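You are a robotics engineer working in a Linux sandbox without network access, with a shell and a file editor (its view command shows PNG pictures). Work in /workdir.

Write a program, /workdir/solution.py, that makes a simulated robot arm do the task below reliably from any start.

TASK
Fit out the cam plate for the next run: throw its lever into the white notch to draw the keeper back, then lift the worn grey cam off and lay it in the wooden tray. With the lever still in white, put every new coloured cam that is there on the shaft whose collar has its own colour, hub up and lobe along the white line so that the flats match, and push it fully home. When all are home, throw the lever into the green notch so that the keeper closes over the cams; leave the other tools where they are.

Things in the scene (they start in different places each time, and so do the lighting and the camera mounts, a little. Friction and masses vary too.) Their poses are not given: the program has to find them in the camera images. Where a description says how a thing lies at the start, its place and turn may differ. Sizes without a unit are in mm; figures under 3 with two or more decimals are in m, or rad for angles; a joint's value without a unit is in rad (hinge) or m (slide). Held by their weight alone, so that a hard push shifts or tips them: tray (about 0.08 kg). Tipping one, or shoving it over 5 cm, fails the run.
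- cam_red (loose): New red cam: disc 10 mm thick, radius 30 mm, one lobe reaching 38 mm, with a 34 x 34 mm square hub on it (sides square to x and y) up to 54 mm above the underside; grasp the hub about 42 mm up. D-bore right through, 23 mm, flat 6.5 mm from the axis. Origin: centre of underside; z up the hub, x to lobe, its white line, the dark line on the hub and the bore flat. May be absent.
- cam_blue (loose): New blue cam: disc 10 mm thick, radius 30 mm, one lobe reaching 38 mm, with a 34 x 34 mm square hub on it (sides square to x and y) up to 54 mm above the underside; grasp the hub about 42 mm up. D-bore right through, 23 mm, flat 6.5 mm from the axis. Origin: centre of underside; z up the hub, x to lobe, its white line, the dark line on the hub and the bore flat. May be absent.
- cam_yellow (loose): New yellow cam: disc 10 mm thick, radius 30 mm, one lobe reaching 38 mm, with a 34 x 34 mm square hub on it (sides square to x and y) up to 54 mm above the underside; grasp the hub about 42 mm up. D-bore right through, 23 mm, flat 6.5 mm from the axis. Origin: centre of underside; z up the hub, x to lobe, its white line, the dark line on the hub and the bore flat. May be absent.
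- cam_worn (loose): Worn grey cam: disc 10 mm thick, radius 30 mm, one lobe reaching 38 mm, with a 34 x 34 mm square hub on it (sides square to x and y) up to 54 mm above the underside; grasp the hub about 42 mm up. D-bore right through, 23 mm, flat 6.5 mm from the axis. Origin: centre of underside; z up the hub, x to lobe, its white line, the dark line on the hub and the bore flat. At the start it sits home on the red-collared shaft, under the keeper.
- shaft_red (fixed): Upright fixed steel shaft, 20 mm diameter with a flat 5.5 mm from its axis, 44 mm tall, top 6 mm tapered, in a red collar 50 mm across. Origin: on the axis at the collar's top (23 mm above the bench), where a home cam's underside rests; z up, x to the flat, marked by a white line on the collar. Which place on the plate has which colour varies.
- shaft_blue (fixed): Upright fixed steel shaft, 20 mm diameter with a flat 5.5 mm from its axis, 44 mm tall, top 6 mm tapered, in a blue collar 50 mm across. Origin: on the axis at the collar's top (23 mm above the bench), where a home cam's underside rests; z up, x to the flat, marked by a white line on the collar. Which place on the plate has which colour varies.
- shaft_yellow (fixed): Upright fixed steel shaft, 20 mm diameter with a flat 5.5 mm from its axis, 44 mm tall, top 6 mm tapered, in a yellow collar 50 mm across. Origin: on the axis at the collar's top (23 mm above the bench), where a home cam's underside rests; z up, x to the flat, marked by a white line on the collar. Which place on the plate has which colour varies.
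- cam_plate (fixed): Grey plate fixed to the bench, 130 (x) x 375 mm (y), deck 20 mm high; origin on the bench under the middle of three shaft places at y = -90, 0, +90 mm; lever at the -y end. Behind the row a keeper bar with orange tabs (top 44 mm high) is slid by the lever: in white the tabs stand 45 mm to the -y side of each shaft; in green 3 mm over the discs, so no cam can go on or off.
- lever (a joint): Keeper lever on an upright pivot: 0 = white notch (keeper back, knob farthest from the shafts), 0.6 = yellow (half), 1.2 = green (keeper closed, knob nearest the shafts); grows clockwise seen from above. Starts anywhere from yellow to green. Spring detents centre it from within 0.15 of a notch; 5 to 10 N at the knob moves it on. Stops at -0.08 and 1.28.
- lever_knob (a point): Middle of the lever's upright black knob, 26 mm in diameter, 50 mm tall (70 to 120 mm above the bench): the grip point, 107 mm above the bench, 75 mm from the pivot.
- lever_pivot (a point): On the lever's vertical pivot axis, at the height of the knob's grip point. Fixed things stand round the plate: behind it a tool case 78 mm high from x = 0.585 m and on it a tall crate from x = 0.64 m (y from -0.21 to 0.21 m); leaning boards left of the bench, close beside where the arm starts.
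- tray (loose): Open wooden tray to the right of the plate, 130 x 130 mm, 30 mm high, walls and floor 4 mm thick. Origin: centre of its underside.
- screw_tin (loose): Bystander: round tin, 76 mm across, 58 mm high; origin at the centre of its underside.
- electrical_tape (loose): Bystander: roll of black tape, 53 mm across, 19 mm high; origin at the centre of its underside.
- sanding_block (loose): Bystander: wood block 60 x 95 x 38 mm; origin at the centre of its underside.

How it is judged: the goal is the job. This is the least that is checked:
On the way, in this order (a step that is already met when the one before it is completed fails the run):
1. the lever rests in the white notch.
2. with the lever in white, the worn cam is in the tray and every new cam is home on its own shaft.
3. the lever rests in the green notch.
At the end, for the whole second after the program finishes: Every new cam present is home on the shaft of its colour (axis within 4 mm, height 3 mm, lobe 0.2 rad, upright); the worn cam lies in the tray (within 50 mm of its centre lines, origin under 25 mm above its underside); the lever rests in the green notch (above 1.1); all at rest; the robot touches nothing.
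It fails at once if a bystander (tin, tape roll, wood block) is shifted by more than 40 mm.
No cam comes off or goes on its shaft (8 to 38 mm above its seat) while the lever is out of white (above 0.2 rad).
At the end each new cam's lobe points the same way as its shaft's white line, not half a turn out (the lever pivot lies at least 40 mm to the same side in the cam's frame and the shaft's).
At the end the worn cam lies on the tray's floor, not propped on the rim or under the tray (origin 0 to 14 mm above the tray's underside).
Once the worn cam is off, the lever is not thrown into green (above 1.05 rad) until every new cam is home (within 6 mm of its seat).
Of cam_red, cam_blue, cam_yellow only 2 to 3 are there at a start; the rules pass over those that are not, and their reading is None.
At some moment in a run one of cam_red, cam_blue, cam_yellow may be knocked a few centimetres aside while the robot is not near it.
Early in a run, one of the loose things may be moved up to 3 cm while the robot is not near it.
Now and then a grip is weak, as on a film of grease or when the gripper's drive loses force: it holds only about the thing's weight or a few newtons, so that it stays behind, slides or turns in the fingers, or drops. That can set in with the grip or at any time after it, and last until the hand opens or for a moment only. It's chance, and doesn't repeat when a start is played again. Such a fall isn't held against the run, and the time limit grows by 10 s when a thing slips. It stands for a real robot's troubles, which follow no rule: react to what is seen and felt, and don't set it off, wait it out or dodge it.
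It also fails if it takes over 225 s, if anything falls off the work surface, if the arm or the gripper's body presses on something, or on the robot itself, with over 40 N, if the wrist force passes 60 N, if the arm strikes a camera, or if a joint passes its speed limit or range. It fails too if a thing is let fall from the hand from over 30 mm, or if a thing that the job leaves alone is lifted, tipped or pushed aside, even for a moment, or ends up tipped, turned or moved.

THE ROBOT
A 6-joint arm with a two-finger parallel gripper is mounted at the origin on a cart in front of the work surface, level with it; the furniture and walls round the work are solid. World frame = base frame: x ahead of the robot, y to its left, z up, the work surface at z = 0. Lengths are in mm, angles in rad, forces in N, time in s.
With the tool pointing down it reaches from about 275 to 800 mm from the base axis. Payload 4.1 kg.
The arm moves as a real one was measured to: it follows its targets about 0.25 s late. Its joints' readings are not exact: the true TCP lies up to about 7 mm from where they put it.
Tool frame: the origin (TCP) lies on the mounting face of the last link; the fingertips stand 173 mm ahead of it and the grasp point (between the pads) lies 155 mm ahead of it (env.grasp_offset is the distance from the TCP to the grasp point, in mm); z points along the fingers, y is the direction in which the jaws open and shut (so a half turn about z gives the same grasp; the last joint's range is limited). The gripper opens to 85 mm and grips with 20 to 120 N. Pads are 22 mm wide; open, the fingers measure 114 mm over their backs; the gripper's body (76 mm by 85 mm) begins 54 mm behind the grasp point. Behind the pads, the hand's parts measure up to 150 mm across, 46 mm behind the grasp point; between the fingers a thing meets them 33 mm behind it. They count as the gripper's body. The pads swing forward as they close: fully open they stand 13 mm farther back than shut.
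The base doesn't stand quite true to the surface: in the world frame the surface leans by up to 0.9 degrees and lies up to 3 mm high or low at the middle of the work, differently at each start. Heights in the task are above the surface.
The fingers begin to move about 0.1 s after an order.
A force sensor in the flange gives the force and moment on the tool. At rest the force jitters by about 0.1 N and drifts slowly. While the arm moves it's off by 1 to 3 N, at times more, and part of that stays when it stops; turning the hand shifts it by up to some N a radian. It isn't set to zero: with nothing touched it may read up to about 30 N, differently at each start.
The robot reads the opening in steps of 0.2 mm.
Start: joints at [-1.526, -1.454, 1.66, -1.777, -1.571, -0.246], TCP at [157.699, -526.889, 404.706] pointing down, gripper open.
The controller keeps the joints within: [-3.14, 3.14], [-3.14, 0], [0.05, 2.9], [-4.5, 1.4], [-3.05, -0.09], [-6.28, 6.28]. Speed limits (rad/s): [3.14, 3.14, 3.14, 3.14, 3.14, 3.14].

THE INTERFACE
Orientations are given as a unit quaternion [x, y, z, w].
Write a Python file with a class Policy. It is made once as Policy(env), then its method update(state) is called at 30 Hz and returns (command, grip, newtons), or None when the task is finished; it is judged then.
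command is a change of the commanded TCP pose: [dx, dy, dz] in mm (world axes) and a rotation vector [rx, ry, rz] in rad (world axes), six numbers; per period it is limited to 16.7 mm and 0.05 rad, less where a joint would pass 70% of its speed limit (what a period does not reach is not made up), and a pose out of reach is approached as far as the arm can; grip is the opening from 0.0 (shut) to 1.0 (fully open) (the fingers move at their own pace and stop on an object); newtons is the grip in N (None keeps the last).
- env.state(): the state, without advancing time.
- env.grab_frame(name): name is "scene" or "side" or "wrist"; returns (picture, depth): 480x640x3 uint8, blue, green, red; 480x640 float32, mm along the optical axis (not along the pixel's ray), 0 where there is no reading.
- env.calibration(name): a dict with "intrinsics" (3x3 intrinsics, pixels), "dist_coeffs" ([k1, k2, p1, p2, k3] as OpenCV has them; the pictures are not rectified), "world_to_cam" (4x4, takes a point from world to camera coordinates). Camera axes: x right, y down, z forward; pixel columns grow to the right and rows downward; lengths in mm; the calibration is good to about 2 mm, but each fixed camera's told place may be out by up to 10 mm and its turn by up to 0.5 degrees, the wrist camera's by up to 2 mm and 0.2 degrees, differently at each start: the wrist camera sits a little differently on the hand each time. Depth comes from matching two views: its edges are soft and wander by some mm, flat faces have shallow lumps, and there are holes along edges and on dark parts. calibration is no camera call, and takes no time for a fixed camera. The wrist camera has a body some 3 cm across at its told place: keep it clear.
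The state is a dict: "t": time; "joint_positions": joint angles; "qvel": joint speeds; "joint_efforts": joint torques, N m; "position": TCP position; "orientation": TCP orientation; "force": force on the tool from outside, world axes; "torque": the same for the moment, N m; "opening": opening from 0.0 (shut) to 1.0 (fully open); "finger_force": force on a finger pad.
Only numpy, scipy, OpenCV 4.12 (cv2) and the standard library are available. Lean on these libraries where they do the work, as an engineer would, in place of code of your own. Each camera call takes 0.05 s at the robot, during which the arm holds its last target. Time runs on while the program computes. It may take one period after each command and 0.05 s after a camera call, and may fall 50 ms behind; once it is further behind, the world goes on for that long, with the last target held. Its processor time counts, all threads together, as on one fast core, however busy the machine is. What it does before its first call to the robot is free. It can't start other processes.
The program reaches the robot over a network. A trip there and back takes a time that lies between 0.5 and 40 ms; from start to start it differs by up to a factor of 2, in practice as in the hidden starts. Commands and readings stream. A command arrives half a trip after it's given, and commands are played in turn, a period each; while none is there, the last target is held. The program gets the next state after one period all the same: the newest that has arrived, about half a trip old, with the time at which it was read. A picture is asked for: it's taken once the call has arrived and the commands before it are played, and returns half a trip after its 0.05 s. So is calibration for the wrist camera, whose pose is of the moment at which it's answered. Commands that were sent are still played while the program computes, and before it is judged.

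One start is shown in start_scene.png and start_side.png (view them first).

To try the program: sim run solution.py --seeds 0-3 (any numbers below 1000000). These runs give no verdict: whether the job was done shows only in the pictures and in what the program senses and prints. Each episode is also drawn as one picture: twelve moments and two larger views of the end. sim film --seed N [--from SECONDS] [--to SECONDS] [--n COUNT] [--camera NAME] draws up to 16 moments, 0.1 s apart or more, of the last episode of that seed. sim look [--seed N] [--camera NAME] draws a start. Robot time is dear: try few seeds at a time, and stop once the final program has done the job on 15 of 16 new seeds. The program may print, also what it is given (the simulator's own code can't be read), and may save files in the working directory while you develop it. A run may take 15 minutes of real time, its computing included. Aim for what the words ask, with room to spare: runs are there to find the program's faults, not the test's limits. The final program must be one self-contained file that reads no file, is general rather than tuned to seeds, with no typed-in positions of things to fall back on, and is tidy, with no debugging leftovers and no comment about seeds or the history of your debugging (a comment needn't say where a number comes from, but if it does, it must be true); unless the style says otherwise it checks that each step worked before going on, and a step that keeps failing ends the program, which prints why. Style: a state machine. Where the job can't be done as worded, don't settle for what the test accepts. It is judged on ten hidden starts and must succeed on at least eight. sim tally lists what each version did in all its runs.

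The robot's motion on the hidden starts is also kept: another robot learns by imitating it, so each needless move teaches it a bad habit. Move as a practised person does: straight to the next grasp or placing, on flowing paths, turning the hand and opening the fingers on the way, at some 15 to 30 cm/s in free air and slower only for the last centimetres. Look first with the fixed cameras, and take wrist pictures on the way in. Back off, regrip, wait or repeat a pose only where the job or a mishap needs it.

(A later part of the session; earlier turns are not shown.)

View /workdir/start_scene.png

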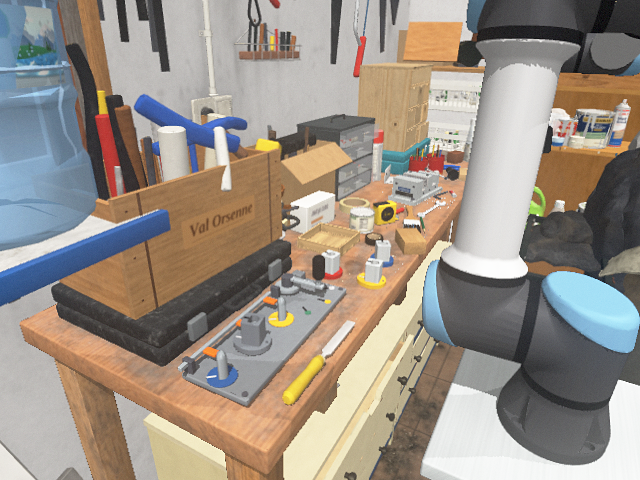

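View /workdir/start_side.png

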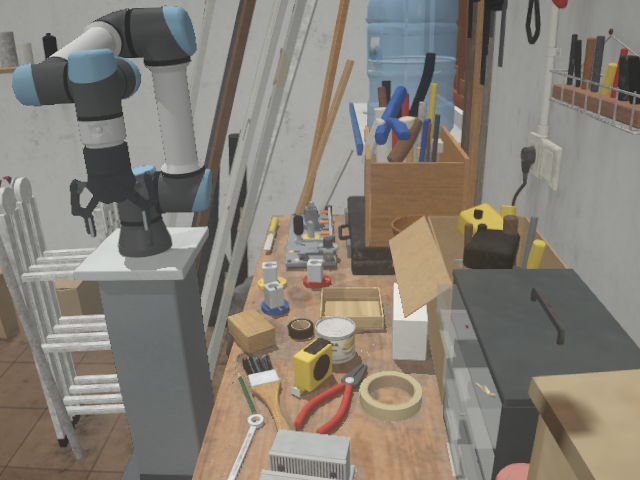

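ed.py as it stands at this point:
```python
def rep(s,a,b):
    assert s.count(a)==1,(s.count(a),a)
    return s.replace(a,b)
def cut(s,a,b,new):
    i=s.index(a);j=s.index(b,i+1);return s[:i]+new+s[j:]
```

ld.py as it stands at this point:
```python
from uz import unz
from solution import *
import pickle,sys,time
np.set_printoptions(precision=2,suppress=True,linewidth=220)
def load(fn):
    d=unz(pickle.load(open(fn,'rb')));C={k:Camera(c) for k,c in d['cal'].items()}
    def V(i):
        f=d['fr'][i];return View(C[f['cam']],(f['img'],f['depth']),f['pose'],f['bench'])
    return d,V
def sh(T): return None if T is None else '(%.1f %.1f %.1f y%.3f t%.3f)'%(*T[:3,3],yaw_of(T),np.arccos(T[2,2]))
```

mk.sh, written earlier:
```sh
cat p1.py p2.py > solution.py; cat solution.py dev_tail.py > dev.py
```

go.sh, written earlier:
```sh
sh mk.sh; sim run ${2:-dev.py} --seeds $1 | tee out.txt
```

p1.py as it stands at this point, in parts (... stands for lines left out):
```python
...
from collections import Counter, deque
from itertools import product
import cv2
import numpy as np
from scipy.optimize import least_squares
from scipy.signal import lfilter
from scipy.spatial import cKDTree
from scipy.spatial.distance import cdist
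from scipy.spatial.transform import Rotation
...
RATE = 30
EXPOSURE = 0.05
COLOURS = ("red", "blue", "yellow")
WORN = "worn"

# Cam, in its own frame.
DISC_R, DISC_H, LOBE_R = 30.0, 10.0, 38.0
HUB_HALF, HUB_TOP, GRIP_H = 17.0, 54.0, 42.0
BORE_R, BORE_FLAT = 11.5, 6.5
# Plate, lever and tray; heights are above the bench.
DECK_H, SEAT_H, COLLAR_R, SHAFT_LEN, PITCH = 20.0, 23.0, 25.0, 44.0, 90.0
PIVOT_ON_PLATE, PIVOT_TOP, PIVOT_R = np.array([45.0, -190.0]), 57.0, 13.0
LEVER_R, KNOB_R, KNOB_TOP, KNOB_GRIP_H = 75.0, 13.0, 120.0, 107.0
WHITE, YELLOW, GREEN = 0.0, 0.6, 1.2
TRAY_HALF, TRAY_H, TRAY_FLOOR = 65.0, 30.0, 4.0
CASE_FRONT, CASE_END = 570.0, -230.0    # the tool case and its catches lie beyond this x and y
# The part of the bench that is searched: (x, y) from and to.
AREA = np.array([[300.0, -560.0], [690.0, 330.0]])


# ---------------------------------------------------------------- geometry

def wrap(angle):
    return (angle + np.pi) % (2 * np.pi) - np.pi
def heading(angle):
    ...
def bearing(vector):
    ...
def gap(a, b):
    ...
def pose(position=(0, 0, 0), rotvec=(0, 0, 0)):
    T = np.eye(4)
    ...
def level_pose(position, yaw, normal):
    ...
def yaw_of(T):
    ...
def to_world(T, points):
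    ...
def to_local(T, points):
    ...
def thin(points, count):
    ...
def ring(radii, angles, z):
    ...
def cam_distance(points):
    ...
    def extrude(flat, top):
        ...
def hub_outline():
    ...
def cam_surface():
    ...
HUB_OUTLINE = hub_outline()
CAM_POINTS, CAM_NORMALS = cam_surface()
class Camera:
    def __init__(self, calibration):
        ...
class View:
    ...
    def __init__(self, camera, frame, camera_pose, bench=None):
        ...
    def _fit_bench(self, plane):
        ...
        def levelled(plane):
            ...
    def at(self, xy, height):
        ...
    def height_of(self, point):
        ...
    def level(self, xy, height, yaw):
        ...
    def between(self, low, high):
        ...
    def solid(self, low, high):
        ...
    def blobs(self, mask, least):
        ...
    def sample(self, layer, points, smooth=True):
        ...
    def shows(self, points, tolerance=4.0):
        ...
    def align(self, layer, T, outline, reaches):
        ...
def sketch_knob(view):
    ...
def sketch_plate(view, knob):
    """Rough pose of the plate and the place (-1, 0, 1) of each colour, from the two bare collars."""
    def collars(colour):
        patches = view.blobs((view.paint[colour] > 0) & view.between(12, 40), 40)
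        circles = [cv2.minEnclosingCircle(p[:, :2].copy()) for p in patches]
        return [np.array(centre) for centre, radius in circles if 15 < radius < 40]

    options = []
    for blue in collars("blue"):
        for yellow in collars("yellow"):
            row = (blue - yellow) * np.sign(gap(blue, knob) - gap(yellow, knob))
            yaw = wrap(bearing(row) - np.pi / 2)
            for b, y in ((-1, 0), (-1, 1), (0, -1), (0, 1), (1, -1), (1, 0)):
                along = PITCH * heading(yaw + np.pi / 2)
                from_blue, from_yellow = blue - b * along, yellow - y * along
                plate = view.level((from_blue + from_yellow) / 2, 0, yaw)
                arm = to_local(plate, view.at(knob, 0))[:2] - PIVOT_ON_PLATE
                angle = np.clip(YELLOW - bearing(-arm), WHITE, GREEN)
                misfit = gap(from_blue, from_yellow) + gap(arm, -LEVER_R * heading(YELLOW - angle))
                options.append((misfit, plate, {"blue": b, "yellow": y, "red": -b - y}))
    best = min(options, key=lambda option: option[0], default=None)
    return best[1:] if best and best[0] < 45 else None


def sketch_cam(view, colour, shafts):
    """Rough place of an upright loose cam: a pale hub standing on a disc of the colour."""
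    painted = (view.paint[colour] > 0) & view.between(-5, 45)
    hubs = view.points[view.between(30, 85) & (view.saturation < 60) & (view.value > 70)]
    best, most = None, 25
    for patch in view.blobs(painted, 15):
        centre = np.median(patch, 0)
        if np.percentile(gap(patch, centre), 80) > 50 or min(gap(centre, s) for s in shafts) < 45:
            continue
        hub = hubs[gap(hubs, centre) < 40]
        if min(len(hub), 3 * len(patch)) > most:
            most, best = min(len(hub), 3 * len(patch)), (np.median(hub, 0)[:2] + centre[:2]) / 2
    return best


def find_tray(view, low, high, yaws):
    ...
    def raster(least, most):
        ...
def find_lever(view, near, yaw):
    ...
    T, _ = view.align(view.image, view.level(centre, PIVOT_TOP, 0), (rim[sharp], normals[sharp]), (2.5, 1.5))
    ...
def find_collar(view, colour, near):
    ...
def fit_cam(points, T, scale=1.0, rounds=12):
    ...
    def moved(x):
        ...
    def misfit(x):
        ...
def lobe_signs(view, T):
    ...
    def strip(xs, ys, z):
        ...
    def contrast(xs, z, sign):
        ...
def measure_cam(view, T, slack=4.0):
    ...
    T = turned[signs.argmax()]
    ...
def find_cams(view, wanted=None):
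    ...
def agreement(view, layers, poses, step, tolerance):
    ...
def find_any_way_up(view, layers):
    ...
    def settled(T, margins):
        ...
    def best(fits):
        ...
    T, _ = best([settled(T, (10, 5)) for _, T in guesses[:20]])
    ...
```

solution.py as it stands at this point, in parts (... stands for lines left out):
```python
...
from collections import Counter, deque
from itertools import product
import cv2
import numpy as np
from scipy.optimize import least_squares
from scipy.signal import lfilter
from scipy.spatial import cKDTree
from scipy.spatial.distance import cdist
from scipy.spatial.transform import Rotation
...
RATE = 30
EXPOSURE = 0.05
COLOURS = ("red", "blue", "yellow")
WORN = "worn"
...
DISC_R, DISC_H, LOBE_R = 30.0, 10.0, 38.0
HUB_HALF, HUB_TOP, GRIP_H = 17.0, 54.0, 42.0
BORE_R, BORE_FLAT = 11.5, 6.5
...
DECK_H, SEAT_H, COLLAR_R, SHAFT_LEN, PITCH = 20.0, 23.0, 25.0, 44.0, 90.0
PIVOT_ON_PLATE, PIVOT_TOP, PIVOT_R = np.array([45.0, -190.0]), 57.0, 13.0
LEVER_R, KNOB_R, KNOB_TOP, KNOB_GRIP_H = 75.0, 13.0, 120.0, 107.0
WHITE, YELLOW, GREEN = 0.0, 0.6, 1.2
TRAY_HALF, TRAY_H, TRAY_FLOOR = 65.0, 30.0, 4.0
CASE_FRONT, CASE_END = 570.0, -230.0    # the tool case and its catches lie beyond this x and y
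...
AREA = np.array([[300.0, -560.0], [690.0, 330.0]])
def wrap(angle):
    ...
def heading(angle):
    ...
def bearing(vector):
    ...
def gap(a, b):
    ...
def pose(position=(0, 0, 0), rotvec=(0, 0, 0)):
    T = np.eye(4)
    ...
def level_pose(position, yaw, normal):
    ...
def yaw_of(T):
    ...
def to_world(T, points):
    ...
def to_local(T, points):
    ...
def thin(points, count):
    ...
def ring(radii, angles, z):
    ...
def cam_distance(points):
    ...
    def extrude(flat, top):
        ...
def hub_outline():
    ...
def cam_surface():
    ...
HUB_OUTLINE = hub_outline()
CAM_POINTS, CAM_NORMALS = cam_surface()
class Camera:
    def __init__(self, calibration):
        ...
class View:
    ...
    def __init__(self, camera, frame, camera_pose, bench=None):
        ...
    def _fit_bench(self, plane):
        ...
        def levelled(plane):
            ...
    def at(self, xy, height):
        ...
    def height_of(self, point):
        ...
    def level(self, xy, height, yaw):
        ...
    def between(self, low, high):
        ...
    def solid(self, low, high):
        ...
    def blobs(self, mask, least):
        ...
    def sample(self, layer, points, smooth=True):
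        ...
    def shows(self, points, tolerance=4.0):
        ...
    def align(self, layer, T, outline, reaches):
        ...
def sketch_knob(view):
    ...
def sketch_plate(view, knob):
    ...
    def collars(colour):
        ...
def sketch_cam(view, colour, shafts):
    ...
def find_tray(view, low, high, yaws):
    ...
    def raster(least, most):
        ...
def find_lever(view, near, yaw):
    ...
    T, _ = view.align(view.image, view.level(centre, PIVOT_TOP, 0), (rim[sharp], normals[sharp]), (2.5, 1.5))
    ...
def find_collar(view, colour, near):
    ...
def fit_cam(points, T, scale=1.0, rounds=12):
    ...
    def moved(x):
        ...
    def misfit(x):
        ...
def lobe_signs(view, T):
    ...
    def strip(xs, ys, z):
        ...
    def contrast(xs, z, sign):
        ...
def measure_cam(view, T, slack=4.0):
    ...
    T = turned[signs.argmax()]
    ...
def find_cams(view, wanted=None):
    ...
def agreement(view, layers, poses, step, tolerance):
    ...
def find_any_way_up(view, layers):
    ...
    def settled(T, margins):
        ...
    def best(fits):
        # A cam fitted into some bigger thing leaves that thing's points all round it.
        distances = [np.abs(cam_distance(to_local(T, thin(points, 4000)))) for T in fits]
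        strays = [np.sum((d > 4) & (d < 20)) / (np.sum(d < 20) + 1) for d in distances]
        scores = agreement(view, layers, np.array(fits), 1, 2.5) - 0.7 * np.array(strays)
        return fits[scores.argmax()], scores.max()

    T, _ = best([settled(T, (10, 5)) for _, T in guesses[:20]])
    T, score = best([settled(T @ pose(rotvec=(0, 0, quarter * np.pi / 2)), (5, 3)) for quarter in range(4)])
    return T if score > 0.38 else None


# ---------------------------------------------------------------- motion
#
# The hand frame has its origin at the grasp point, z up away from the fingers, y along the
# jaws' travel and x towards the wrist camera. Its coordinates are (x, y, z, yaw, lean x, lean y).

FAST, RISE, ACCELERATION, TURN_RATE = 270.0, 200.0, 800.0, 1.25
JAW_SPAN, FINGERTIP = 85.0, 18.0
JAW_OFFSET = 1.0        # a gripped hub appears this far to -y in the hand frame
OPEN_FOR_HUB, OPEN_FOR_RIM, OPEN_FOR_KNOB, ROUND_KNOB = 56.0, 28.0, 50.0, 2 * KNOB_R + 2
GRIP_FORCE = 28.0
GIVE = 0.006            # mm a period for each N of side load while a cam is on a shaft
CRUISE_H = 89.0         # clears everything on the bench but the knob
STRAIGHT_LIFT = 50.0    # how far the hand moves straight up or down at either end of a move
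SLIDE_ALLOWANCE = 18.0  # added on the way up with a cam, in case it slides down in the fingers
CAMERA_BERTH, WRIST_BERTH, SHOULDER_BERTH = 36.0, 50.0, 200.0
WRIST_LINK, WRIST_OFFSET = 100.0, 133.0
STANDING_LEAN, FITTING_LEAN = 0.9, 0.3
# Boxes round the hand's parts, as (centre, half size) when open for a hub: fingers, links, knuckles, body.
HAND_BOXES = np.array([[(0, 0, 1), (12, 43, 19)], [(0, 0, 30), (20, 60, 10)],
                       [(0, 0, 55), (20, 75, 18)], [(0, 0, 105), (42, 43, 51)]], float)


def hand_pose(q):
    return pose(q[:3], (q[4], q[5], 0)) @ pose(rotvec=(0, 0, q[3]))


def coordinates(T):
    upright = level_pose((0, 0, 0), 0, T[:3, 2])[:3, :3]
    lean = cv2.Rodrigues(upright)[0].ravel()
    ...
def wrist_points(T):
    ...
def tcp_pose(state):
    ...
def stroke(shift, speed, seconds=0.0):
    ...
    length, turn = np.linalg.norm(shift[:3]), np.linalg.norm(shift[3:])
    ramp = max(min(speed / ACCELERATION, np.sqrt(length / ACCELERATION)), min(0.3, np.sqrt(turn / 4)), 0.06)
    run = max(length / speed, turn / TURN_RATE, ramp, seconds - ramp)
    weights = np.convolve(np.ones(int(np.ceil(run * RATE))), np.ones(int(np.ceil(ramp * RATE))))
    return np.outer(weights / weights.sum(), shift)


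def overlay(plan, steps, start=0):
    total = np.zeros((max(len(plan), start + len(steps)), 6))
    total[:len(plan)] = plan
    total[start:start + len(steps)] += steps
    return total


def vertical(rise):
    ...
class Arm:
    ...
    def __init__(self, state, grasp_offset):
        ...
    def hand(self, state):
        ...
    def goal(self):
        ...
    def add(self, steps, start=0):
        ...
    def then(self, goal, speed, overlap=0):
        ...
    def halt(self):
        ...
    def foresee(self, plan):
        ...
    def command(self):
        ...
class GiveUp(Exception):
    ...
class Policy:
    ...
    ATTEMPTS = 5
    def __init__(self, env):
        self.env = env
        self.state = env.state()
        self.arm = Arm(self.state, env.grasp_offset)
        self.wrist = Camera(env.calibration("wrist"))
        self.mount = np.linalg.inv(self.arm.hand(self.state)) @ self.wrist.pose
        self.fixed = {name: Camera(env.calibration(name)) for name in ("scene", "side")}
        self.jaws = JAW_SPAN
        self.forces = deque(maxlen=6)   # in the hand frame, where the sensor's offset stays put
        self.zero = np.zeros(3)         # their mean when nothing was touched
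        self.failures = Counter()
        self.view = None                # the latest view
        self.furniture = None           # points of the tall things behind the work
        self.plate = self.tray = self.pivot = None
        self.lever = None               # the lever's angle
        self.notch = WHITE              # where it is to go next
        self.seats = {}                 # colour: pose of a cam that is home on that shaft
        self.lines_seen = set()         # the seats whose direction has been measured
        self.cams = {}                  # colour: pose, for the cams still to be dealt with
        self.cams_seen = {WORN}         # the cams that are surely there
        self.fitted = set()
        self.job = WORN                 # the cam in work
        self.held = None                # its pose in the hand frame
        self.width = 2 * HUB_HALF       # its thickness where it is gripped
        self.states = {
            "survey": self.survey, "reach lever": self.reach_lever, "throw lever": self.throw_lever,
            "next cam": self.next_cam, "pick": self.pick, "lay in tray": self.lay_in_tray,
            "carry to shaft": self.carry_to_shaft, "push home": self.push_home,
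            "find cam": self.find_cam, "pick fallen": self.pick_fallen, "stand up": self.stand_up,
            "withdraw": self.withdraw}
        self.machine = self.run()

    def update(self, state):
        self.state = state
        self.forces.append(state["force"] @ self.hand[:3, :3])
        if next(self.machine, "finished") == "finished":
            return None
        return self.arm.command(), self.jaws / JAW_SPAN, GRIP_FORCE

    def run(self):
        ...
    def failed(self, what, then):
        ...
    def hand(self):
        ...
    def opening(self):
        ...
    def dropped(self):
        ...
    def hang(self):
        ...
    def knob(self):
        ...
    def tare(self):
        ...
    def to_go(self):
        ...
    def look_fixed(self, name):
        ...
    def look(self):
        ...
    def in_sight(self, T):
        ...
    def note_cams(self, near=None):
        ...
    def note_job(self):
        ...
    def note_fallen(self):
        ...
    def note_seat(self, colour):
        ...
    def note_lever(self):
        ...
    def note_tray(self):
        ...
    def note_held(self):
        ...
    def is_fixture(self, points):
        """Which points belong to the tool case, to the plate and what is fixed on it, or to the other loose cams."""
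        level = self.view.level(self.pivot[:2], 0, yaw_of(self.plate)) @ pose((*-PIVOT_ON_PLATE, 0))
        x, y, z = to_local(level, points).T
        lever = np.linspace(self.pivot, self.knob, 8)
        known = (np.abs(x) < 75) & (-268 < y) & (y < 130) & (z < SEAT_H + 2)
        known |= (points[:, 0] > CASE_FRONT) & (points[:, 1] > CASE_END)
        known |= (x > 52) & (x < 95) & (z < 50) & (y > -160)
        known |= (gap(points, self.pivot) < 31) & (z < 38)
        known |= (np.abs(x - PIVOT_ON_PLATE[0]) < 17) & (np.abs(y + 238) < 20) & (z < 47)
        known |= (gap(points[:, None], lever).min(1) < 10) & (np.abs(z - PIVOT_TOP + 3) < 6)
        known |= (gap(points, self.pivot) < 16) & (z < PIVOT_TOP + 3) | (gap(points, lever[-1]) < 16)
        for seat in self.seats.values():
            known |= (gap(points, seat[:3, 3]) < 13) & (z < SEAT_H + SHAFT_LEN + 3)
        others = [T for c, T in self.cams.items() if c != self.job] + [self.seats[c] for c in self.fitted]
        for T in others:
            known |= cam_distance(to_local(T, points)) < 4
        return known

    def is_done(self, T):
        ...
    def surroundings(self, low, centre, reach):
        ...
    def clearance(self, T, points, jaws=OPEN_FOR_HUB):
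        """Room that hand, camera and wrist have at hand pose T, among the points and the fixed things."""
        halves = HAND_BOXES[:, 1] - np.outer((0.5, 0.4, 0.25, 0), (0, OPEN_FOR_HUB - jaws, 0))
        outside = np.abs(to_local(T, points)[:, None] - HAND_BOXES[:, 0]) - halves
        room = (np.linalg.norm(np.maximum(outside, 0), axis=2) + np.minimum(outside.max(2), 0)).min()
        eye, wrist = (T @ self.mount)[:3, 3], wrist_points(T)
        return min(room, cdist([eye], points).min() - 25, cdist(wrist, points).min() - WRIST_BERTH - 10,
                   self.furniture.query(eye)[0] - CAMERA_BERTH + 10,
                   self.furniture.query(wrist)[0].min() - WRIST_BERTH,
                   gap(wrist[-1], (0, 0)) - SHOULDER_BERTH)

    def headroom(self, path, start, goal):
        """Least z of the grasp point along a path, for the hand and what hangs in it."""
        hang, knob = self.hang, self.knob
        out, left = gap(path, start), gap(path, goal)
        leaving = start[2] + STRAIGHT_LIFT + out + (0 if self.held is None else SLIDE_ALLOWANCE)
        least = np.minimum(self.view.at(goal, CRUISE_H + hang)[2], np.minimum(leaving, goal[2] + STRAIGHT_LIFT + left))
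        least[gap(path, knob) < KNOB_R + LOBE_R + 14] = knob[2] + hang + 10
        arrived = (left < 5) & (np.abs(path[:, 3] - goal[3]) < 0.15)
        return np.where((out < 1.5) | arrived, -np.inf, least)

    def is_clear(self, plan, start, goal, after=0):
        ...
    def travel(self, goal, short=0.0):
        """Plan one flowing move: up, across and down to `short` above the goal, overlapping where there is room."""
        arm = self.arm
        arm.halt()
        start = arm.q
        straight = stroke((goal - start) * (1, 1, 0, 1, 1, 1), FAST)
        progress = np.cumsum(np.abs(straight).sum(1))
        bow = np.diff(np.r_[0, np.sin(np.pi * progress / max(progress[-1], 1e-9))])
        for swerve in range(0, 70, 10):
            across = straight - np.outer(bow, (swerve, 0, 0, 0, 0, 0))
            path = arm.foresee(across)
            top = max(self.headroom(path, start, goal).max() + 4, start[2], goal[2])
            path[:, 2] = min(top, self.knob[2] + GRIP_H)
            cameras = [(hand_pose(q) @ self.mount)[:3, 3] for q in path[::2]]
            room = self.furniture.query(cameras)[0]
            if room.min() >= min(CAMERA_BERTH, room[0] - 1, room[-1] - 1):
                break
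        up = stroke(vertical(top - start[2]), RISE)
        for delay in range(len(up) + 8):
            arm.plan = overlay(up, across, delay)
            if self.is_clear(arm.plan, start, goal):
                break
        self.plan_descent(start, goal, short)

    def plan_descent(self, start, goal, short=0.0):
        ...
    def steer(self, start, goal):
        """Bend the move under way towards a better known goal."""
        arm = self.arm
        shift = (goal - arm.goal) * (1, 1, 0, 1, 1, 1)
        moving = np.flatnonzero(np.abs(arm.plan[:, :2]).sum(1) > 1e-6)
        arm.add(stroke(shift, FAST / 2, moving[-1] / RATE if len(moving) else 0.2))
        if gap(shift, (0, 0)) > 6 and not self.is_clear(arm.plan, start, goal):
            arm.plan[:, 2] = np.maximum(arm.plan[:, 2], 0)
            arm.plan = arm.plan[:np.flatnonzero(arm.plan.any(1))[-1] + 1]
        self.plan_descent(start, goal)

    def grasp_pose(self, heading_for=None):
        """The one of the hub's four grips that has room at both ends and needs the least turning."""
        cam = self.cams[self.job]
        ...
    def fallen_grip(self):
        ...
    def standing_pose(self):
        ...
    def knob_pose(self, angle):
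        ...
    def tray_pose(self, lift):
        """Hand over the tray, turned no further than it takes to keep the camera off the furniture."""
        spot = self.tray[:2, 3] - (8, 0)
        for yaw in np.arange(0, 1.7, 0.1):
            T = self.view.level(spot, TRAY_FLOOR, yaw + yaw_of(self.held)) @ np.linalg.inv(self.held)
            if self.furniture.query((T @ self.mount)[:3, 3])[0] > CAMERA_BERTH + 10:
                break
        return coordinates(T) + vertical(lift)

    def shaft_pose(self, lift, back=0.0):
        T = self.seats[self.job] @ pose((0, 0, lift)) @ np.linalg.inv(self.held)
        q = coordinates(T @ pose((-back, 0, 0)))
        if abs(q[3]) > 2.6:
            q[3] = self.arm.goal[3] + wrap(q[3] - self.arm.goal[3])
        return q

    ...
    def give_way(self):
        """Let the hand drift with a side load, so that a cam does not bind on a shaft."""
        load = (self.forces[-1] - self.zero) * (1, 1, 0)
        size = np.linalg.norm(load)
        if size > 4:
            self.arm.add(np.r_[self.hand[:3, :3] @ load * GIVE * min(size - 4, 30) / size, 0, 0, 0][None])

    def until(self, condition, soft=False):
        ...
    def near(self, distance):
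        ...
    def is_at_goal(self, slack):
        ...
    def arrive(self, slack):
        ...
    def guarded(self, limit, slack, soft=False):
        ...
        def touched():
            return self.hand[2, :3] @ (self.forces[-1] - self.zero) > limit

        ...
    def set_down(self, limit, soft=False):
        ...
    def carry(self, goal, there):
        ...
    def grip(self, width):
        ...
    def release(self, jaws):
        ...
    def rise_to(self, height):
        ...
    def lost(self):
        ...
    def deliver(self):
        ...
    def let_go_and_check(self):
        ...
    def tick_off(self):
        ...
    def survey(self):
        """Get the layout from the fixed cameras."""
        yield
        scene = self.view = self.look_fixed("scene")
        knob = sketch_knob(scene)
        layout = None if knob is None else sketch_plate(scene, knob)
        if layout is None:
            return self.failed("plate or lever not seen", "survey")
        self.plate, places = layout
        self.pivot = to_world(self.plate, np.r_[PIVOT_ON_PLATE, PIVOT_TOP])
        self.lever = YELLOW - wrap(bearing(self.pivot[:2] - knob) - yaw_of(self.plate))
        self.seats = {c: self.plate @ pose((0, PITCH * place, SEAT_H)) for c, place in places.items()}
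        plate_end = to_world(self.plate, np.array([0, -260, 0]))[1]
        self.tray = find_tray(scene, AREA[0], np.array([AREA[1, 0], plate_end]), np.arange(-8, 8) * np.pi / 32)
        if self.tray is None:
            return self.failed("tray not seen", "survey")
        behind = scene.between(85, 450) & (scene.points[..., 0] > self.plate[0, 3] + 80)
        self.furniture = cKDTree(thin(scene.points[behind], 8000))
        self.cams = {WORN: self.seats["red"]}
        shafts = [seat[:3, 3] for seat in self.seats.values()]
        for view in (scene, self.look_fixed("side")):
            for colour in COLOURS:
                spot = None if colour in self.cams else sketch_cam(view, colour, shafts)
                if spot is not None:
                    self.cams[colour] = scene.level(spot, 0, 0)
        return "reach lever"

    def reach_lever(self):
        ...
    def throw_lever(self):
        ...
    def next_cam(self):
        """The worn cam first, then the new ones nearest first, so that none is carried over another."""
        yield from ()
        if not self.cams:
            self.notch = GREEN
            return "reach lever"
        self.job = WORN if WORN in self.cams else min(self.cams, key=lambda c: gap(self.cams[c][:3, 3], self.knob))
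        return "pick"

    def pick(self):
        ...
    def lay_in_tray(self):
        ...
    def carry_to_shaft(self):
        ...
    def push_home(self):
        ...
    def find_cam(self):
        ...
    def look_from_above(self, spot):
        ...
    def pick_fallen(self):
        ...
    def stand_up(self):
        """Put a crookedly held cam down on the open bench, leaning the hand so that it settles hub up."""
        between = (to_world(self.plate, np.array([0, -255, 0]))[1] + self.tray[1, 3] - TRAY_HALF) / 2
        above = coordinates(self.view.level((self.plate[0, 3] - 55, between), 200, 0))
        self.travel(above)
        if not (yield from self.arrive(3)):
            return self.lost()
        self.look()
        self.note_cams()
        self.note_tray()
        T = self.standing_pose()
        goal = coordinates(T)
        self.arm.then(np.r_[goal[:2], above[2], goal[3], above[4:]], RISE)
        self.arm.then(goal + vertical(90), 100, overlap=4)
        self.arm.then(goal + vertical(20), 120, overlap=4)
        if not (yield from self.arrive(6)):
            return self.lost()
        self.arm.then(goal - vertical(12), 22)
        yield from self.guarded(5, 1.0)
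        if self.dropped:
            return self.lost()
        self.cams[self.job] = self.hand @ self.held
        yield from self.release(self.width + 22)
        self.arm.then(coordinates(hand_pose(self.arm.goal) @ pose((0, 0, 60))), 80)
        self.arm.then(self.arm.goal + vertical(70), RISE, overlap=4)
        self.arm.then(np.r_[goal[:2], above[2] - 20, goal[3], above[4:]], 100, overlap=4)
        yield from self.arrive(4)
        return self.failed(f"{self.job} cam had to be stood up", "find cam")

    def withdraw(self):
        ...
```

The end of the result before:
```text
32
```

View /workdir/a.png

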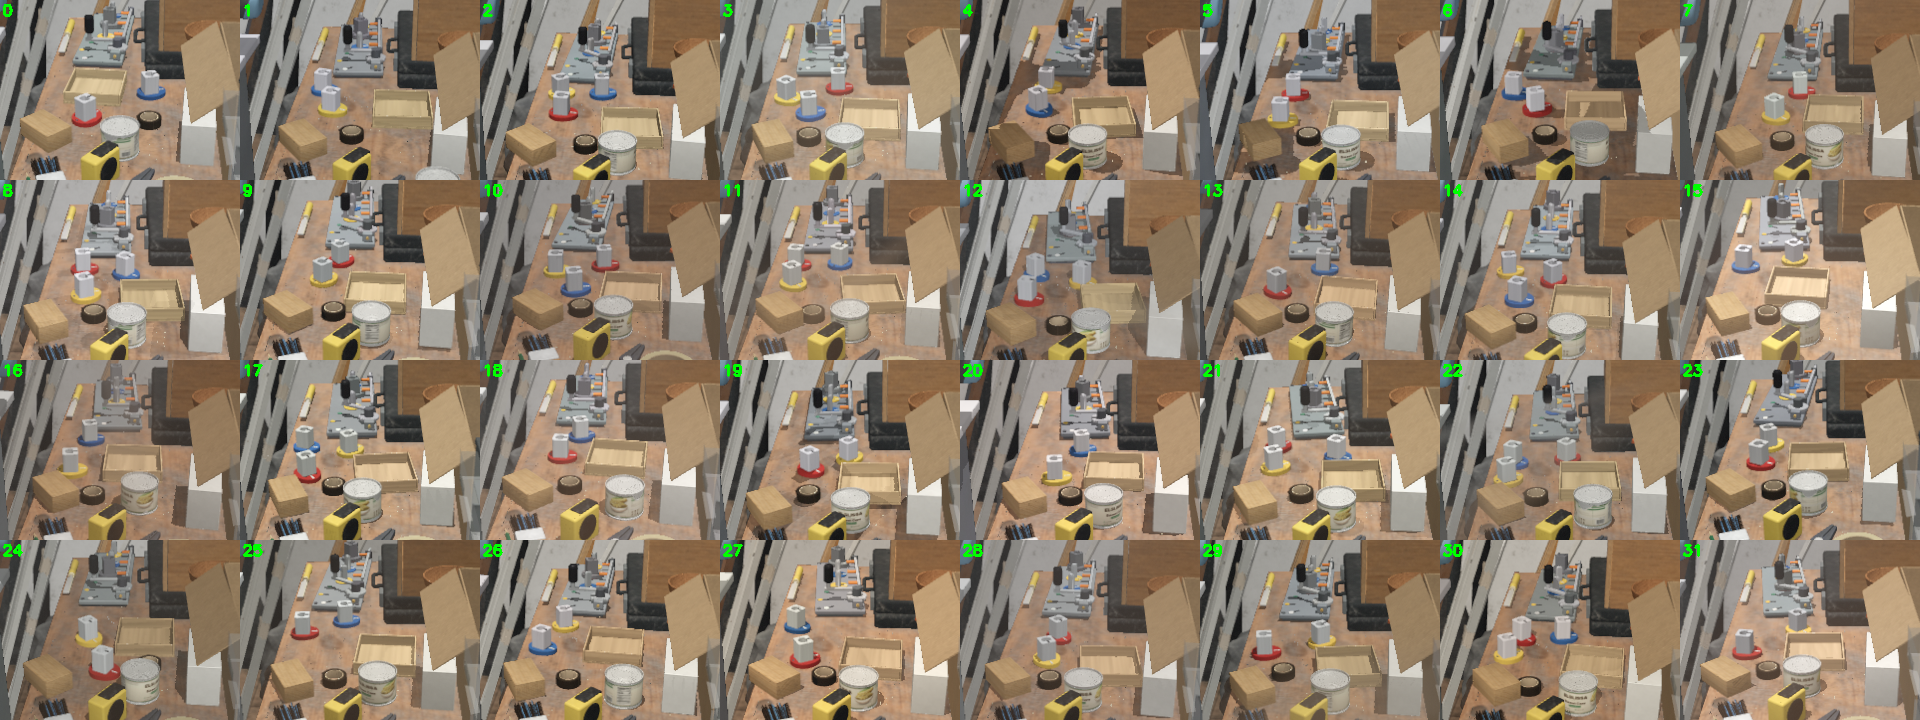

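```bash
cd /workdir; python3 - <<'E'
from ed import *
s=open('p1.py').read()
s=rep(s,"def sketch_cam(view, colour, shafts):","def sketch_cam(view, colour, plate):")
s=rep(s,"        if np.percentile(gap(patch, centre), 80) > 50 or min(gap(centre, s) for s in shafts) < 45:","        if np.percentile(gap(patch, centre), 80) > 50 or to_local(plate, centre)[1] > PLATE_END:")
s=rep(s,"standing on a disc of the colour","on a disc of the colour, past the plate's end")
s=rep(s,"PIVOT_ON_PLATE, PIVOT_TOP, PIVOT_R =","PLATE_END = -255.0      # y of the lever end, in the plate's frame\nPIVOT_ON_PLATE, PIVOT_TOP, PIVOT_R =")
s=rep(s,"AREA = np.array([[300.0, -560.0], [690.0, 330.0]])","AREA = np.array([[300.0, -560.0], [720.0, 330.0]])")
open('p1.py','w').write(s)
s=open('p2.py').read()
s=rep(s,"SLIDE_ALLOWANCE = 18.0","SLIDE_ALLOWANCE = 24.0")
s=rep(s,"CAMERA_BERTH, WRIST_BERTH, SHOULDER_BERTH = 36.0, 50.0, 200.0\nWRIST_LINK, WRIST_OFFSET = 100.0, 133.0\n","BERTH = 12.0            # kept from the furniture, for the fixed cameras' error\nSHOULDER_BERTH = 200.0  # kept between the arm's wrist and the base axis\nCAMERA_R, WRIST_R, WRIST_LINK, WRIST_OFFSET = 20.0, 45.0, 100.0, 133.0\n")
s=rep(s,'''(42, 43, 51)]], float)
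''','''(42, 43, 51)]], float)
# The same parts as balls (centre, radius), for keeping off the furniture.
HAND_BALLS = np.array([(0, 22, 10, 22), (0, -22, 10, 22), (0, 48, 55, 27), (0, -48, 55, 27),
                       (0, 0, 85, 45), (0, 0, 125, 45), (0, 0, 170, 42), (0, 0, 220, 42)], float)
''')
s=rep(s,"def overlay",'''def curve(shift, early, late):
    """Steps of a level move, bowed towards the robot by so much at its start and its end."""
    u = np.linspace(0, 1, 60)
    line = np.outer(u, shift)
    line[:, 0] -= 3 * u * (1 - u) * ((1 - u) * early + u * late)
    arc = np.r_[0, np.cumsum(gap(line[1:], line[:-1]) + 1e-6)]
    along = np.r_[0, np.cumsum(stroke(np.r_[arc[-1], 0, 0, shift[3:]], FAST)[:, 0])]
    return np.diff([np.interp(along, arc, column) for column in line.T]).T


def overlay''')
s=cut(s,"        eye, wrist = (T @ self.mount)","    def headroom",'''        eye, wrist = (T @ self.mount)[:3, 3], wrist_points(T)
        return min(room, cdist([eye], points).min() - CAMERA_R - 5, cdist(wrist, points).min() - WRIST_R - 15,
                   self.furniture.query(wrist)[0].min() - WRIST_R - 5, gap(wrist[-1], (0, 0)) - SHOULDER_BERTH,
                   self.furniture_room([T, T @ pose((0, 0, 70))]).min() - BERTH + 5)

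    def furniture_room(self, poses):
        """For each hand pose, the distance of the hand and its camera from the furniture."""
        balls = np.vstack([HAND_BALLS, np.r_[self.mount[:3, 3], CAMERA_R]])
        centres = np.array([to_world(T, balls[:, :3]) for T in poses])
        return (np.minimum(self.furniture.query(centres, distance_upper_bound=90)[0], 90) - balls[:, 3]).min(1)

''')
s=cut(s,"        straight = stroke((goal - start)","        up = stroke(",'''        options = []
        for early, late in sorted(product((0, 40, 80, 130, 190), repeat=2), key=sum):
            across = curve((goal - start) * (1, 1, 0, 1, 1, 1), early, late)
            path = arm.foresee(across)
            top = max(self.headroom(path, start, goal).max() + 4, start[2], goal[2])
            path[:, 2] = min(top, self.knob[2] + GRIP_H)
            room = self.furniture_room([hand_pose(q) for q in path[::2]])
            options.append((room.min() - min(BERTH + 5, room[0] - 1, room[-1] - 1), across, top))
            if options[-1][0] >= 0:
                break
        _, across, top = max(options, key=lambda option: option[0])
''')
s=rep(s,"if self.furniture.query((T @ self.mount)[:3, 3])[0] > CAMERA_BERTH + 10:","if self.furniture_room([T]) > BERTH + 10:")
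s=cut(s,'''        """Hand over the tray''',"    def shaft_pose",'''        """Hand over the tray, turned no further than it takes to keep off the furniture."""
        spot = self.tray[:2, 3] - (8, 0)
        yaws = np.arange(0, 1.7, 0.1)
        poses = [self.view.level(spot, TRAY_FLOOR, yaw + yaw_of(self.held)) @ np.linalg.inv(self.held) for yaw in yaws]
        room = np.minimum(self.furniture_room(poses), self.furniture_room([pose((0, 0, 70)) @ T for T in poses]))
        return coordinates(poses[np.argmax(np.minimum(room, BERTH + 10) - 3 * yaws)]) + vertical(lift)

''')
s=rep(s,'self.forces.append(state["force"] @ self.hand[:3, :3])','self.forces.append(np.asarray(state["force"], float))')
s=rep(s,"# in the hand frame, where the sensor's offset stays put","# the latest readings")
s=rep(s,"np.r_[self.hand[:3, :3] @ load * GIVE","np.r_[load * GIVE")
s=rep(s,"self.hand[2, :3] @ (self.forces[-1] - self.zero) > limit","(self.forces[-1] - self.zero)[2] > limit")
s=cut(s,"        plate_end = to_world","        return \"reach lever\"",'''        past_plate = AREA[1, 0], to_world(self.plate, np.array([0, PLATE_END, 0]))[1]
        self.tray = find_tray(scene, AREA[0], np.array(past_plate), np.arange(-8, 8) * np.pi / 32)
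        if self.tray is None:
            return self.failed("tray not seen", "survey")
        side = self.look_fixed("side")
        tall = [view.points[view.between(85, 450) & (view.points[..., 0] > CASE_FRONT + 15)] for view in (scene, side)]
        behind_crate = tall[1][tall[1][:, 1] < CASE_END - 20]
        self.furniture = cKDTree(np.vstack([thin(tall[0], 6000), thin(behind_crate, 3000)]))
        self.cams = {WORN: self.seats["red"]}
        for view, colour in product((scene, side), COLOURS):
            spot = None if colour in self.cams else sketch_cam(view, colour, self.plate)
            if spot is not None:
                self.cams[colour] = scene.level(spot, 0, 0)
''')
s=cut(s,"        between = (to_world","        self.travel(above)",'''        over_bench = to_world(self.plate, np.array([-45, PLATE_END - 125, 0]))
        above = coordinates(self.view.level(over_bench, 200, 0))
''')
s=rep(s,"(-268 < y)","(PLATE_END - 13 < y)")
open('p2.py','w').write(s)
E
sh mk.sh; cat > t11.py <<'E'
from ld import *
import glob
class Env:
    grasp_offset=154.7
    def __init__(s,d): s.d=d
    def state(s): return s.d['state']
    def calibration(s,n): return s.d[n][1]
    def grab_frame(s,n): return s.d[n][0]
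def chk(P,goal,tag):
    t=time.time();P.travel(goal);t=time.time()-t;p=P.arm.foresee(P.arm.plan);r=P.furniture_room([hand_pose(q) for q in p]);s=np.linalg.norm(P.arm.plan[:,:3],axis=1).max()*30
    a,b=P.arm.q,goal;u=(b-a)[:2]/gap(a,b);dev=np.abs((p[:,:2]-a[:2])@[u[1],-u[0]]).max()
    P.arm.q=P.arm.goal;P.arm.halt();return '%s r%.0f d%.0f y%.1f v%.0f %dms|'%(tag,r.min(),dev,goal[3],s,t*1000)
for i,fn in enumerate(sorted(glob.glob('d/s*.pkl'))):
    P=Policy(Env(pickle.load(open(fn,'rb'))));g=P.survey();next(g)
    try: next(g)
    except StopIteration as e: r=e.value
    print(i,r,'%.2f'%P.lever,P.tray[:2,3].round(),{k[0]:v[:2,3].round().astype(int).tolist() for k,v in P.cams.items() if k!=WORN})
    o=[]
    P.lever=0
    for c in list(P.cams):
        P.job=c;P.held=None;q=P.grasp_pose()
        if c==WORN: P.arm.q=q
        else: o.append(chk(P,q,'p'+c[0]))
        P.held=np.linalg.inv(hand_pose(q))@P.cams[c]
        o.append(chk(P,P.tray_pose(10) if c==WORN else P.shaft_pose(74,28),'c'+c[0]));del P.cams[c]
    print('    ',*o)
E
python3 t11.py
```

```text
0 reach lever 0.62 [ 470. -274.] {'r': [446, -391], 'b': [587, -267]}
     cw r35 d0 y-0.0 v285 42ms| pr r45 d0 y0.0 v254 38ms| cr r45 d0 y-0.1 v278 19ms| pb r7 d17 y3.1 v211 29ms| cb r8 d34 y3.1 v266 48ms|
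1 reach lever 0.61 [ 602. -342.] {'b': [404, -223], 'y': [424, -333]}
     cw r14 d54 y0.8 v283 76ms| pb r12 d0 y-0.0 v268 22ms| cb r45 d0 y0.1 v278 15ms| py r45 d0 y-0.0 v272 14ms| cy r45 d0 y0.1 v277 17ms|
2 reach lever 1.22 [ 580. -400.] {'r': [408, -317], 'b': [497, -201], 'y': [402, -212]}
     cw r26 d34 y0.5 v275 49ms| pr r28 d0 y-0.0 v262 25ms| cr r45 d0 y-0.1 v276 26ms| pb r29 d0 y-0.0 v269 22ms| cb r28 d0 y-0.1 v271 30ms| py r45 d0 y-0.0 v269 23ms| cy r45 d0 y-0.1 v278 32ms|
3 reach lever 0.59 [ 586. -402.] {'r': [493, -236], 'b': [454, -345], 'y': [387, -273]}
     cw r30 d33 y0.5 v286 62ms| pr r30 d0 y0.0 v268 35ms| cr r32 d0 y-0.0 v273 29ms| pb r45 d0 y0.0 v274 22ms| cb r45 d0 y-0.0 v277 27ms| py r45 d0 y0.0 v270 20ms| cy r45 d0 y-0.0 v273 20ms|
4 reach lever 1.21 [ 586. -388.] {'b': [431, -325], 'y': [440, -210]}
     cw r20 d34 y0.4 v277 55ms| pb r30 d0 y-0.0 v266 26ms| cb r45 d0 y-0.0 v276 20ms| py r45 d0 y1.6 v196 23ms| cy r45 d0 y1.5 v279 28ms|
5 reach lever 0.61 [ 578. -396.] {'r': [418, -231], 'y': [401, -362]}
     cw r27 d33 y0.4 v283 78ms| pr r27 d0 y-0.0 v269 24ms| cr r45 d0 y-0.1 v272 17ms| py r45 d0 y-0.0 v274 14ms| cy r45 d0 y-0.1 v278 27ms|
6 reach lever 1.20 [ 584. -354.] {'r': [451, -316], 'b': [385, -238]}
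     cw r26 d32 y0.5 v286 37ms| pr r26 d0 y0.0 v259 21ms| cr r45 d0 y-0.1 v274 15ms| pb r45 d0 y0.0 v271 11ms| cb r45 d0 y-0.1 v275 15ms|
7 reach lever 1.21 [ 572. -346.] {'r': [482, -199], 'y': [431, -325]}
     cw r20 d33 y0.2 v277 41ms| pr r18 d0 y1.6 v188 20ms| cr r45 d0 y1.5 v272 17ms| py r45 d0 y0.0 v267 12ms| cy r45 d0 y-0.0 v275 16ms|
8 reach lever 0.65 [ 578. -408.] {'r': [415, -232], 'b': [502, -267], 'y': [420, -363]}
     cw r31 d33 y0.5 v278 38ms| pr r31 d0 y0.0 v261 21ms| cr r45 d0 y0.1 v278 16ms| pb r24 d0 y0.0 v267 11ms| cb r24 d0 y0.1 v274 17ms| py r45 d0 y0.0 v271 21ms| cy r45 d0 y0.1 v275 31ms|
9 reach lever 1.19 [ 568. -388.] {'r': [475, -203], 'y': [440, -303]}
     cw r22 d35 y0.1 v285 44ms| pr r28 d0 y-1.6 v189 21ms| cr r45 d0 y-1.5 v272 20ms| py r45 d0 y0.0 v271 14ms| cy r45 d0 y0.0 v272 25ms|
10 reach lever 1.23 [ 584. -394.] {'r': [509, -229], 'b': [464, -351], 'y': [404, -259]}
     cw r20 d0 y0.5 v268 25ms| pr r17 d0 y-0.0 v266 22ms| cr r19 d0 y-0.1 v270 14ms| pb r45 d0 y-0.0 v272 12ms| cb r45 d0 y-0.1 v276 17ms| py r45 d0 y-0.0 v271 12ms| cy r45 d0 y-0.1 v276 17ms|
11 reach lever 0.62 [ 584. -376.] {'r': [395, -200], 'b': [485, -202], 'y': [392, -300]}
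     cw r21 d45 y0.6 v283 83ms| pr r25 d0 y-0.0 v269 28ms| cr r45 d0 y0.0 v277 22ms| pb r35 d0 y-0.0 v270 18ms| cb r32 d0 y0.0 v272 24ms| py r45 d0 y-0.0 v274 16ms| cy r45 d0 y0.0 v272 21ms|
12 reach lever 1.22 [ 584. -382.] {'r': [393, -333], 'b': [406, -208], 'y': [507, -248]}
     cw r26 d33 y0.3 v276 39ms| pr r26 d0 y0.0 v269 21ms| cr r45 d0 y0.1 v277 17ms| pb r45 d0 y0.0 v269 12ms| cb r45 d0 y0.1 v276 20ms| py r20 d0 y0.0 v273 16ms| cy r20 d0 y0.1 v277 19ms|
13 reach lever 0.61 [ 566. -400.] {'r': [402, -349], 'b': [490, -249]}
     cw r30 d34 y0.2 v277 41ms| pr r30 d0 y0.0 v259 23ms| cr r45 d0 y0.1 v274 16ms| pb r45 d0 y-1.6 v239 15ms| cb r45 d0 y-1.5 v275 33ms|
14 reach lever 0.59 [ 574. -388.] {'r': [501, -242], 'b': [420, -338], 'y': [395, -198]}
     cw r23 d35 y0.5 v279 51ms| pr r27 d0 y0.0 v266 21ms| cr r24 d0 y-0.0 v277 16ms| pb r45 d0 y0.0 v272 13ms| cb r45 d0 y-0.0 v275 15ms| py r45 d0 y1.6 v219 11ms| cy r45 d0 y1.5 v278 17ms|
15 reach lever 0.57 [ 532. -364.] {'b': [393, -236], 'y': [493, -203]}
     cw r26 d0 y-0.0 v286 21ms| pb r45 d0 y0.0 v261 21ms| cb r45 d0 y0.1 v266 17ms| py r45 d0 y-1.6 v264 18ms| cy r45 d0 y-1.5 v277 21ms|
16 reach lever 0.62 [ 542. -330.] {'b': [424, -175], 'y': [399, -340]}
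     cw r27 d17 y-0.0 v282 41ms| pb r45 d0 y0.0 v260 25ms| cb r45 d0 y0.1 v278 18ms| py r45 d0 y0.0 v272 17ms| cy r45 d0 y0.1 v278 19ms|
17 reach lever 1.23 [ 586. -372.] {'r': [404, -350], 'b': [386, -211], 'y': [495, -233]}
     cw r22 d34 y0.6 v275 42ms| pr r20 d0 y0.0 v263 20ms| cr r45 d0 y0.0 v275 28ms| pb r45 d0 y0.0 v266 15ms| cb r45 d0 y0.0 v265 16ms| py r45 d0 y-1.6 v264 14ms| cy r45 d0 y-1.5 v270 18ms|
18 reach lever 0.63 [ 568. -330.] {'r': [432, -297], 'b': [464, -188]}
     cw r28 d33 y-0.0 v277 39ms| pr r39 d0 y-0.0 v266 20ms| cr r45 d0 y0.0 v274 14ms| pb r45 d0 y-1.6 v194 16ms| cb r45 d0 y-1.6 v275 21ms|
19 reach lever 0.59 [ 592. -394.] {'r': [448, -295], 'y': [524, -247]}
     cw r20 d34 y0.7 v285 67ms| pr r18 d0 y0.0 v266 31ms| cr r45 d0 y0.0 v274 33ms| py r17 d17 y0.0 v272 21ms| cy r18 d16 y0.0 v277 33ms|
20 reach lever 0.55 [ 584. -348.] {'b': [492, -205], 'y': [442, -352]}
     cw r20 d55 y0.5 v284 79ms| pb r20 d0 y-1.6 v188 21ms| cb r45 d0 y-1.5 v275 20ms| py r45 d0 y-0.0 v274 15ms| cy r45 d0 y0.1 v276 17ms|
21 reach lever 0.61 [ 580. -390.] {'r': [402, -191], 'b': [533, -254], 'y': [396, -298]}
     cw r29 d33 y0.5 v281 40ms| pr r32 d0 y-0.0 v262 21ms| cr r45 d0 y0.1 v274 15ms| pb r20 d0 y-1.6 v226 13ms| cb r22 d17 y-1.5 v276 30ms| py r45 d0 y-0.0 v271 14ms| cy r45 d0 y0.1 v277 16ms|
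22 reach lever 1.19 [ 584. -388.] {'r': [527, -247], 'b': [402, -261], 'y': [390, -353]}
     cw r21 d34 y0.3 v279 53ms| pr r13 d0 y0.0 v263 28ms| cr r12 d17 y0.0 v277 28ms| pb r45 d0 y0.0 v272 13ms| cb r45 d0 y0.0 v271 15ms| py r45 d0 y0.0 v270 13ms| cy r45 d0 y0.0 v275 17ms|
23 reach lever 1.20 [ 568. -352.] {'r': [428, -324], 'y': [446, -236]}
     cw r23 d45 y0.1 v286 65ms| pr r28 d0 y1.6 v188 21ms| cr r45 d0 y1.5 v277 16ms| py r45 d0 y-0.0 v273 13ms| cy r45 d0 y-0.1 v270 16ms|
24 reach lever 0.58 [ 580. -328.] {'r': [471, -448], 'y': [438, -302]}
     cw r18 d16 y1.0 v275 27ms| pr r20 d0 y0.0 v196 20ms| cr r45 d0 y-0.1 v274 17ms| py r45 d0 y0.0 v273 12ms| cy r45 d0 y-0.1 v277 16ms|
25 reach lever 1.20 [ 586. -376.] {'r': [387, -239], 'b': [482, -176]}
     cw r21 d45 y0.6 v286 95ms| pr r21 d0 y0.0 v261 36ms| cr r45 d0 y-0.1 v277 25ms| pb r45 d0 y1.6 v265 25ms| cb r45 d0 y1.5 v276 32ms|
26 reach lever 0.62 [ 554. -324.] {'b': [382, -317], 'y': [422, -195]}
     cw r23 d34 y-0.0 v279 49ms| pb r28 d0 y0.0 v259 26ms| cb r45 d0 y-0.1 v275 19ms| py r45 d0 y1.6 v195 20ms| cy r45 d0 y1.5 v277 24ms|
27 reach lever 0.57 [ 574. -388.] {'r': [423, -372], 'b': [386, -210]}
     cw r23 d34 y0.4 v284 53ms| pr r29 d0 y0.0 v254 26ms| cr r45 d0 y0.1 v277 29ms| pb r45 d0 y-1.6 v266 20ms| cb r45 d0 y-1.5 v266 22ms|
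28 reach lever 0.57 [ 586. -406.] {'r': [455, -238], 'y': [439, -352]}
     cw r20 d34 y0.6 v285 55ms| pr r20 d0 y0.0 v260 26ms| cr r45 d0 y-0.0 v276 21ms| py r45 d0 y0.0 v272 16ms| cy r45 d0 y-0.0 v275 19ms|
29 reach lever 1.21 [ 580. -406.] {'r': [390, -312], 'y': [520, -261]}
     cw r25 d0 y0.5 v283 26ms| pr r30 d0 y0.0 v267 28ms| cr r45 d0 y-0.0 v277 19ms| py r18 d0 y0.0 v268 15ms| cy r19 d17 y-0.0 v278 37ms|
30 reach lever 1.22 [ 602. -382.] {'r': [425, -235], 'b': [537, -220], 'y': [403, -325]}
     cw r14 d56 y0.5 v285 114ms| pr r12 d0 y0.0 v267 39ms| cr r45 d0 y-0.0 v274 23ms| pb r19 d0 y1.6 v274 16ms| cb r17 d0 y1.5 v269 29ms| py r45 d0 y0.0 v268 20ms| cy r45 d0 y-0.0 v276 28ms|
31 reach lever 1.24 [ 562. -370.] {'r': [397, -340], 'y': [507, -228]}
     cw r28 d17 y0.3 v280 30ms| pr r32 d0 y0.0 v267 24ms| cr r45 d0 y0.1 v275 20ms| py r21 d0 y0.0 v269 13ms| cy r21 d0 y0.1 v276 21ms|
```

```bash
cd /workdir; python3 - <<'E'
from ed import *
s=open('p2.py').read()
s=rep(s,'''        self.plan_descent(start, goal)

    def grasp_pose''','''        self.plan_descent(start, goal)
        if abs(shift[3]) > 0.3 and self.spare_room(arm.foresee(arm.plan), BERTH - 3) < 0:
            self.travel(goal)

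    def grasp_pose''')
s=rep(s,'''            room = self.furniture_room([hand_pose(q) for q in path[::2]])
            options.append((room.min() - min(BERTH + 5, room[0] - 1, room[-1] - 1), across, top))
''','''            options.append((self.spare_room(path, BERTH + 5), across, top))
''')
s=rep(s,"    def headroom",'''    def spare_room(self, path, berth):
        """By how much a path stays further from the furniture than `berth`, or than its own ends do."""
        room = self.furniture_room([hand_pose(q) for q in path[::2]])
        return room.min() - min(berth, room[0] - 1, room[-1] - 1)

    def headroom''')
open('p2.py','w').write(s)
E
sh go.sh 104,201,224,230,300-303 | grep -v drawn
```

```text
seed 104: ran (47.03 s, 0.68 s of it while the program computed)
  peaks (forces smoothed over 0.04 s; joint_speed as a share of its limit): {'wrist_N': 18.59, 'joint_speed': 0.5}
  printed:
    8.4 s: worn cam slipped out of the fingers
    30.0 s: red cam not where it was
    Done: the cams are home and the keeper is closed.
    d/r221985432.pkl
seed 201: ran (43.92 s, 0.39 s of it while the program computed)
  peaks (forces smoothed over 0.04 s; joint_speed as a share of its limit): {'wrist_N': 17.88, 'joint_speed': 0.46}
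  printed:
    Done: the cams are home and the keeper is closed.
    d/r221977031.pkl
seed 224: ran (36.89 s, 0.66 s of it while the program computed)
  peaks (forces smoothed over 0.04 s; joint_speed as a share of its limit): {'wrist_N': 13.12, 'joint_speed': 0.45}
  printed:
    Done: the cams are home and the keeper is closed.
    d/r221947884.pkl
seed 230: ran (33.95 s, 0.39 s of it while the program computed)
  peaks (forces smoothed over 0.04 s; joint_speed as a share of its limit): {'wrist_N': 13.53, 'joint_speed': 0.46}
  printed:
    Done: the cams are home and the keeper is closed.
    d/r221932573.pkl
seed 300: stopped at 27.10 s: the force at the wrist passed 60 N (27.1 s, 0.26 s of it while the program computed)
  peaks (forces smoothed over 0.04 s; joint_speed as a share of its limit): {'wrist_N': 60.57, 'joint_speed': 0.39}
seed 301: ran (34.56 s, 0.47 s of it while the program computed)
  peaks (forces smoothed over 0.04 s; joint_speed as a share of its limit): {'wrist_N': 16.18, 'joint_speed': 0.48}
  printed:
    Done: the cams are home and the keeper is closed.
    d/r222034999.pkl
seed 302: ran (47.63 s, 0.62 s of it while the program computed)
  peaks (forces smoothed over 0.04 s; joint_speed as a share of its limit): {'wrist_N': 12.89, 'joint_speed': 0.45}
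  printed:
    Done: the cams are home and the keeper is closed.
    d/r222088058.pkl
seed 303: ran (43.93 s, 0.45 s of it while the program computed)
  peaks (forces smoothed over 0.04 s; joint_speed as a share of its limit): {'wrist_N': 15.95, 'joint_speed': 0.45}
  printed:
    Done: the cams are home and the keeper is closed.
    d/r222128385.pkl
8 run
```

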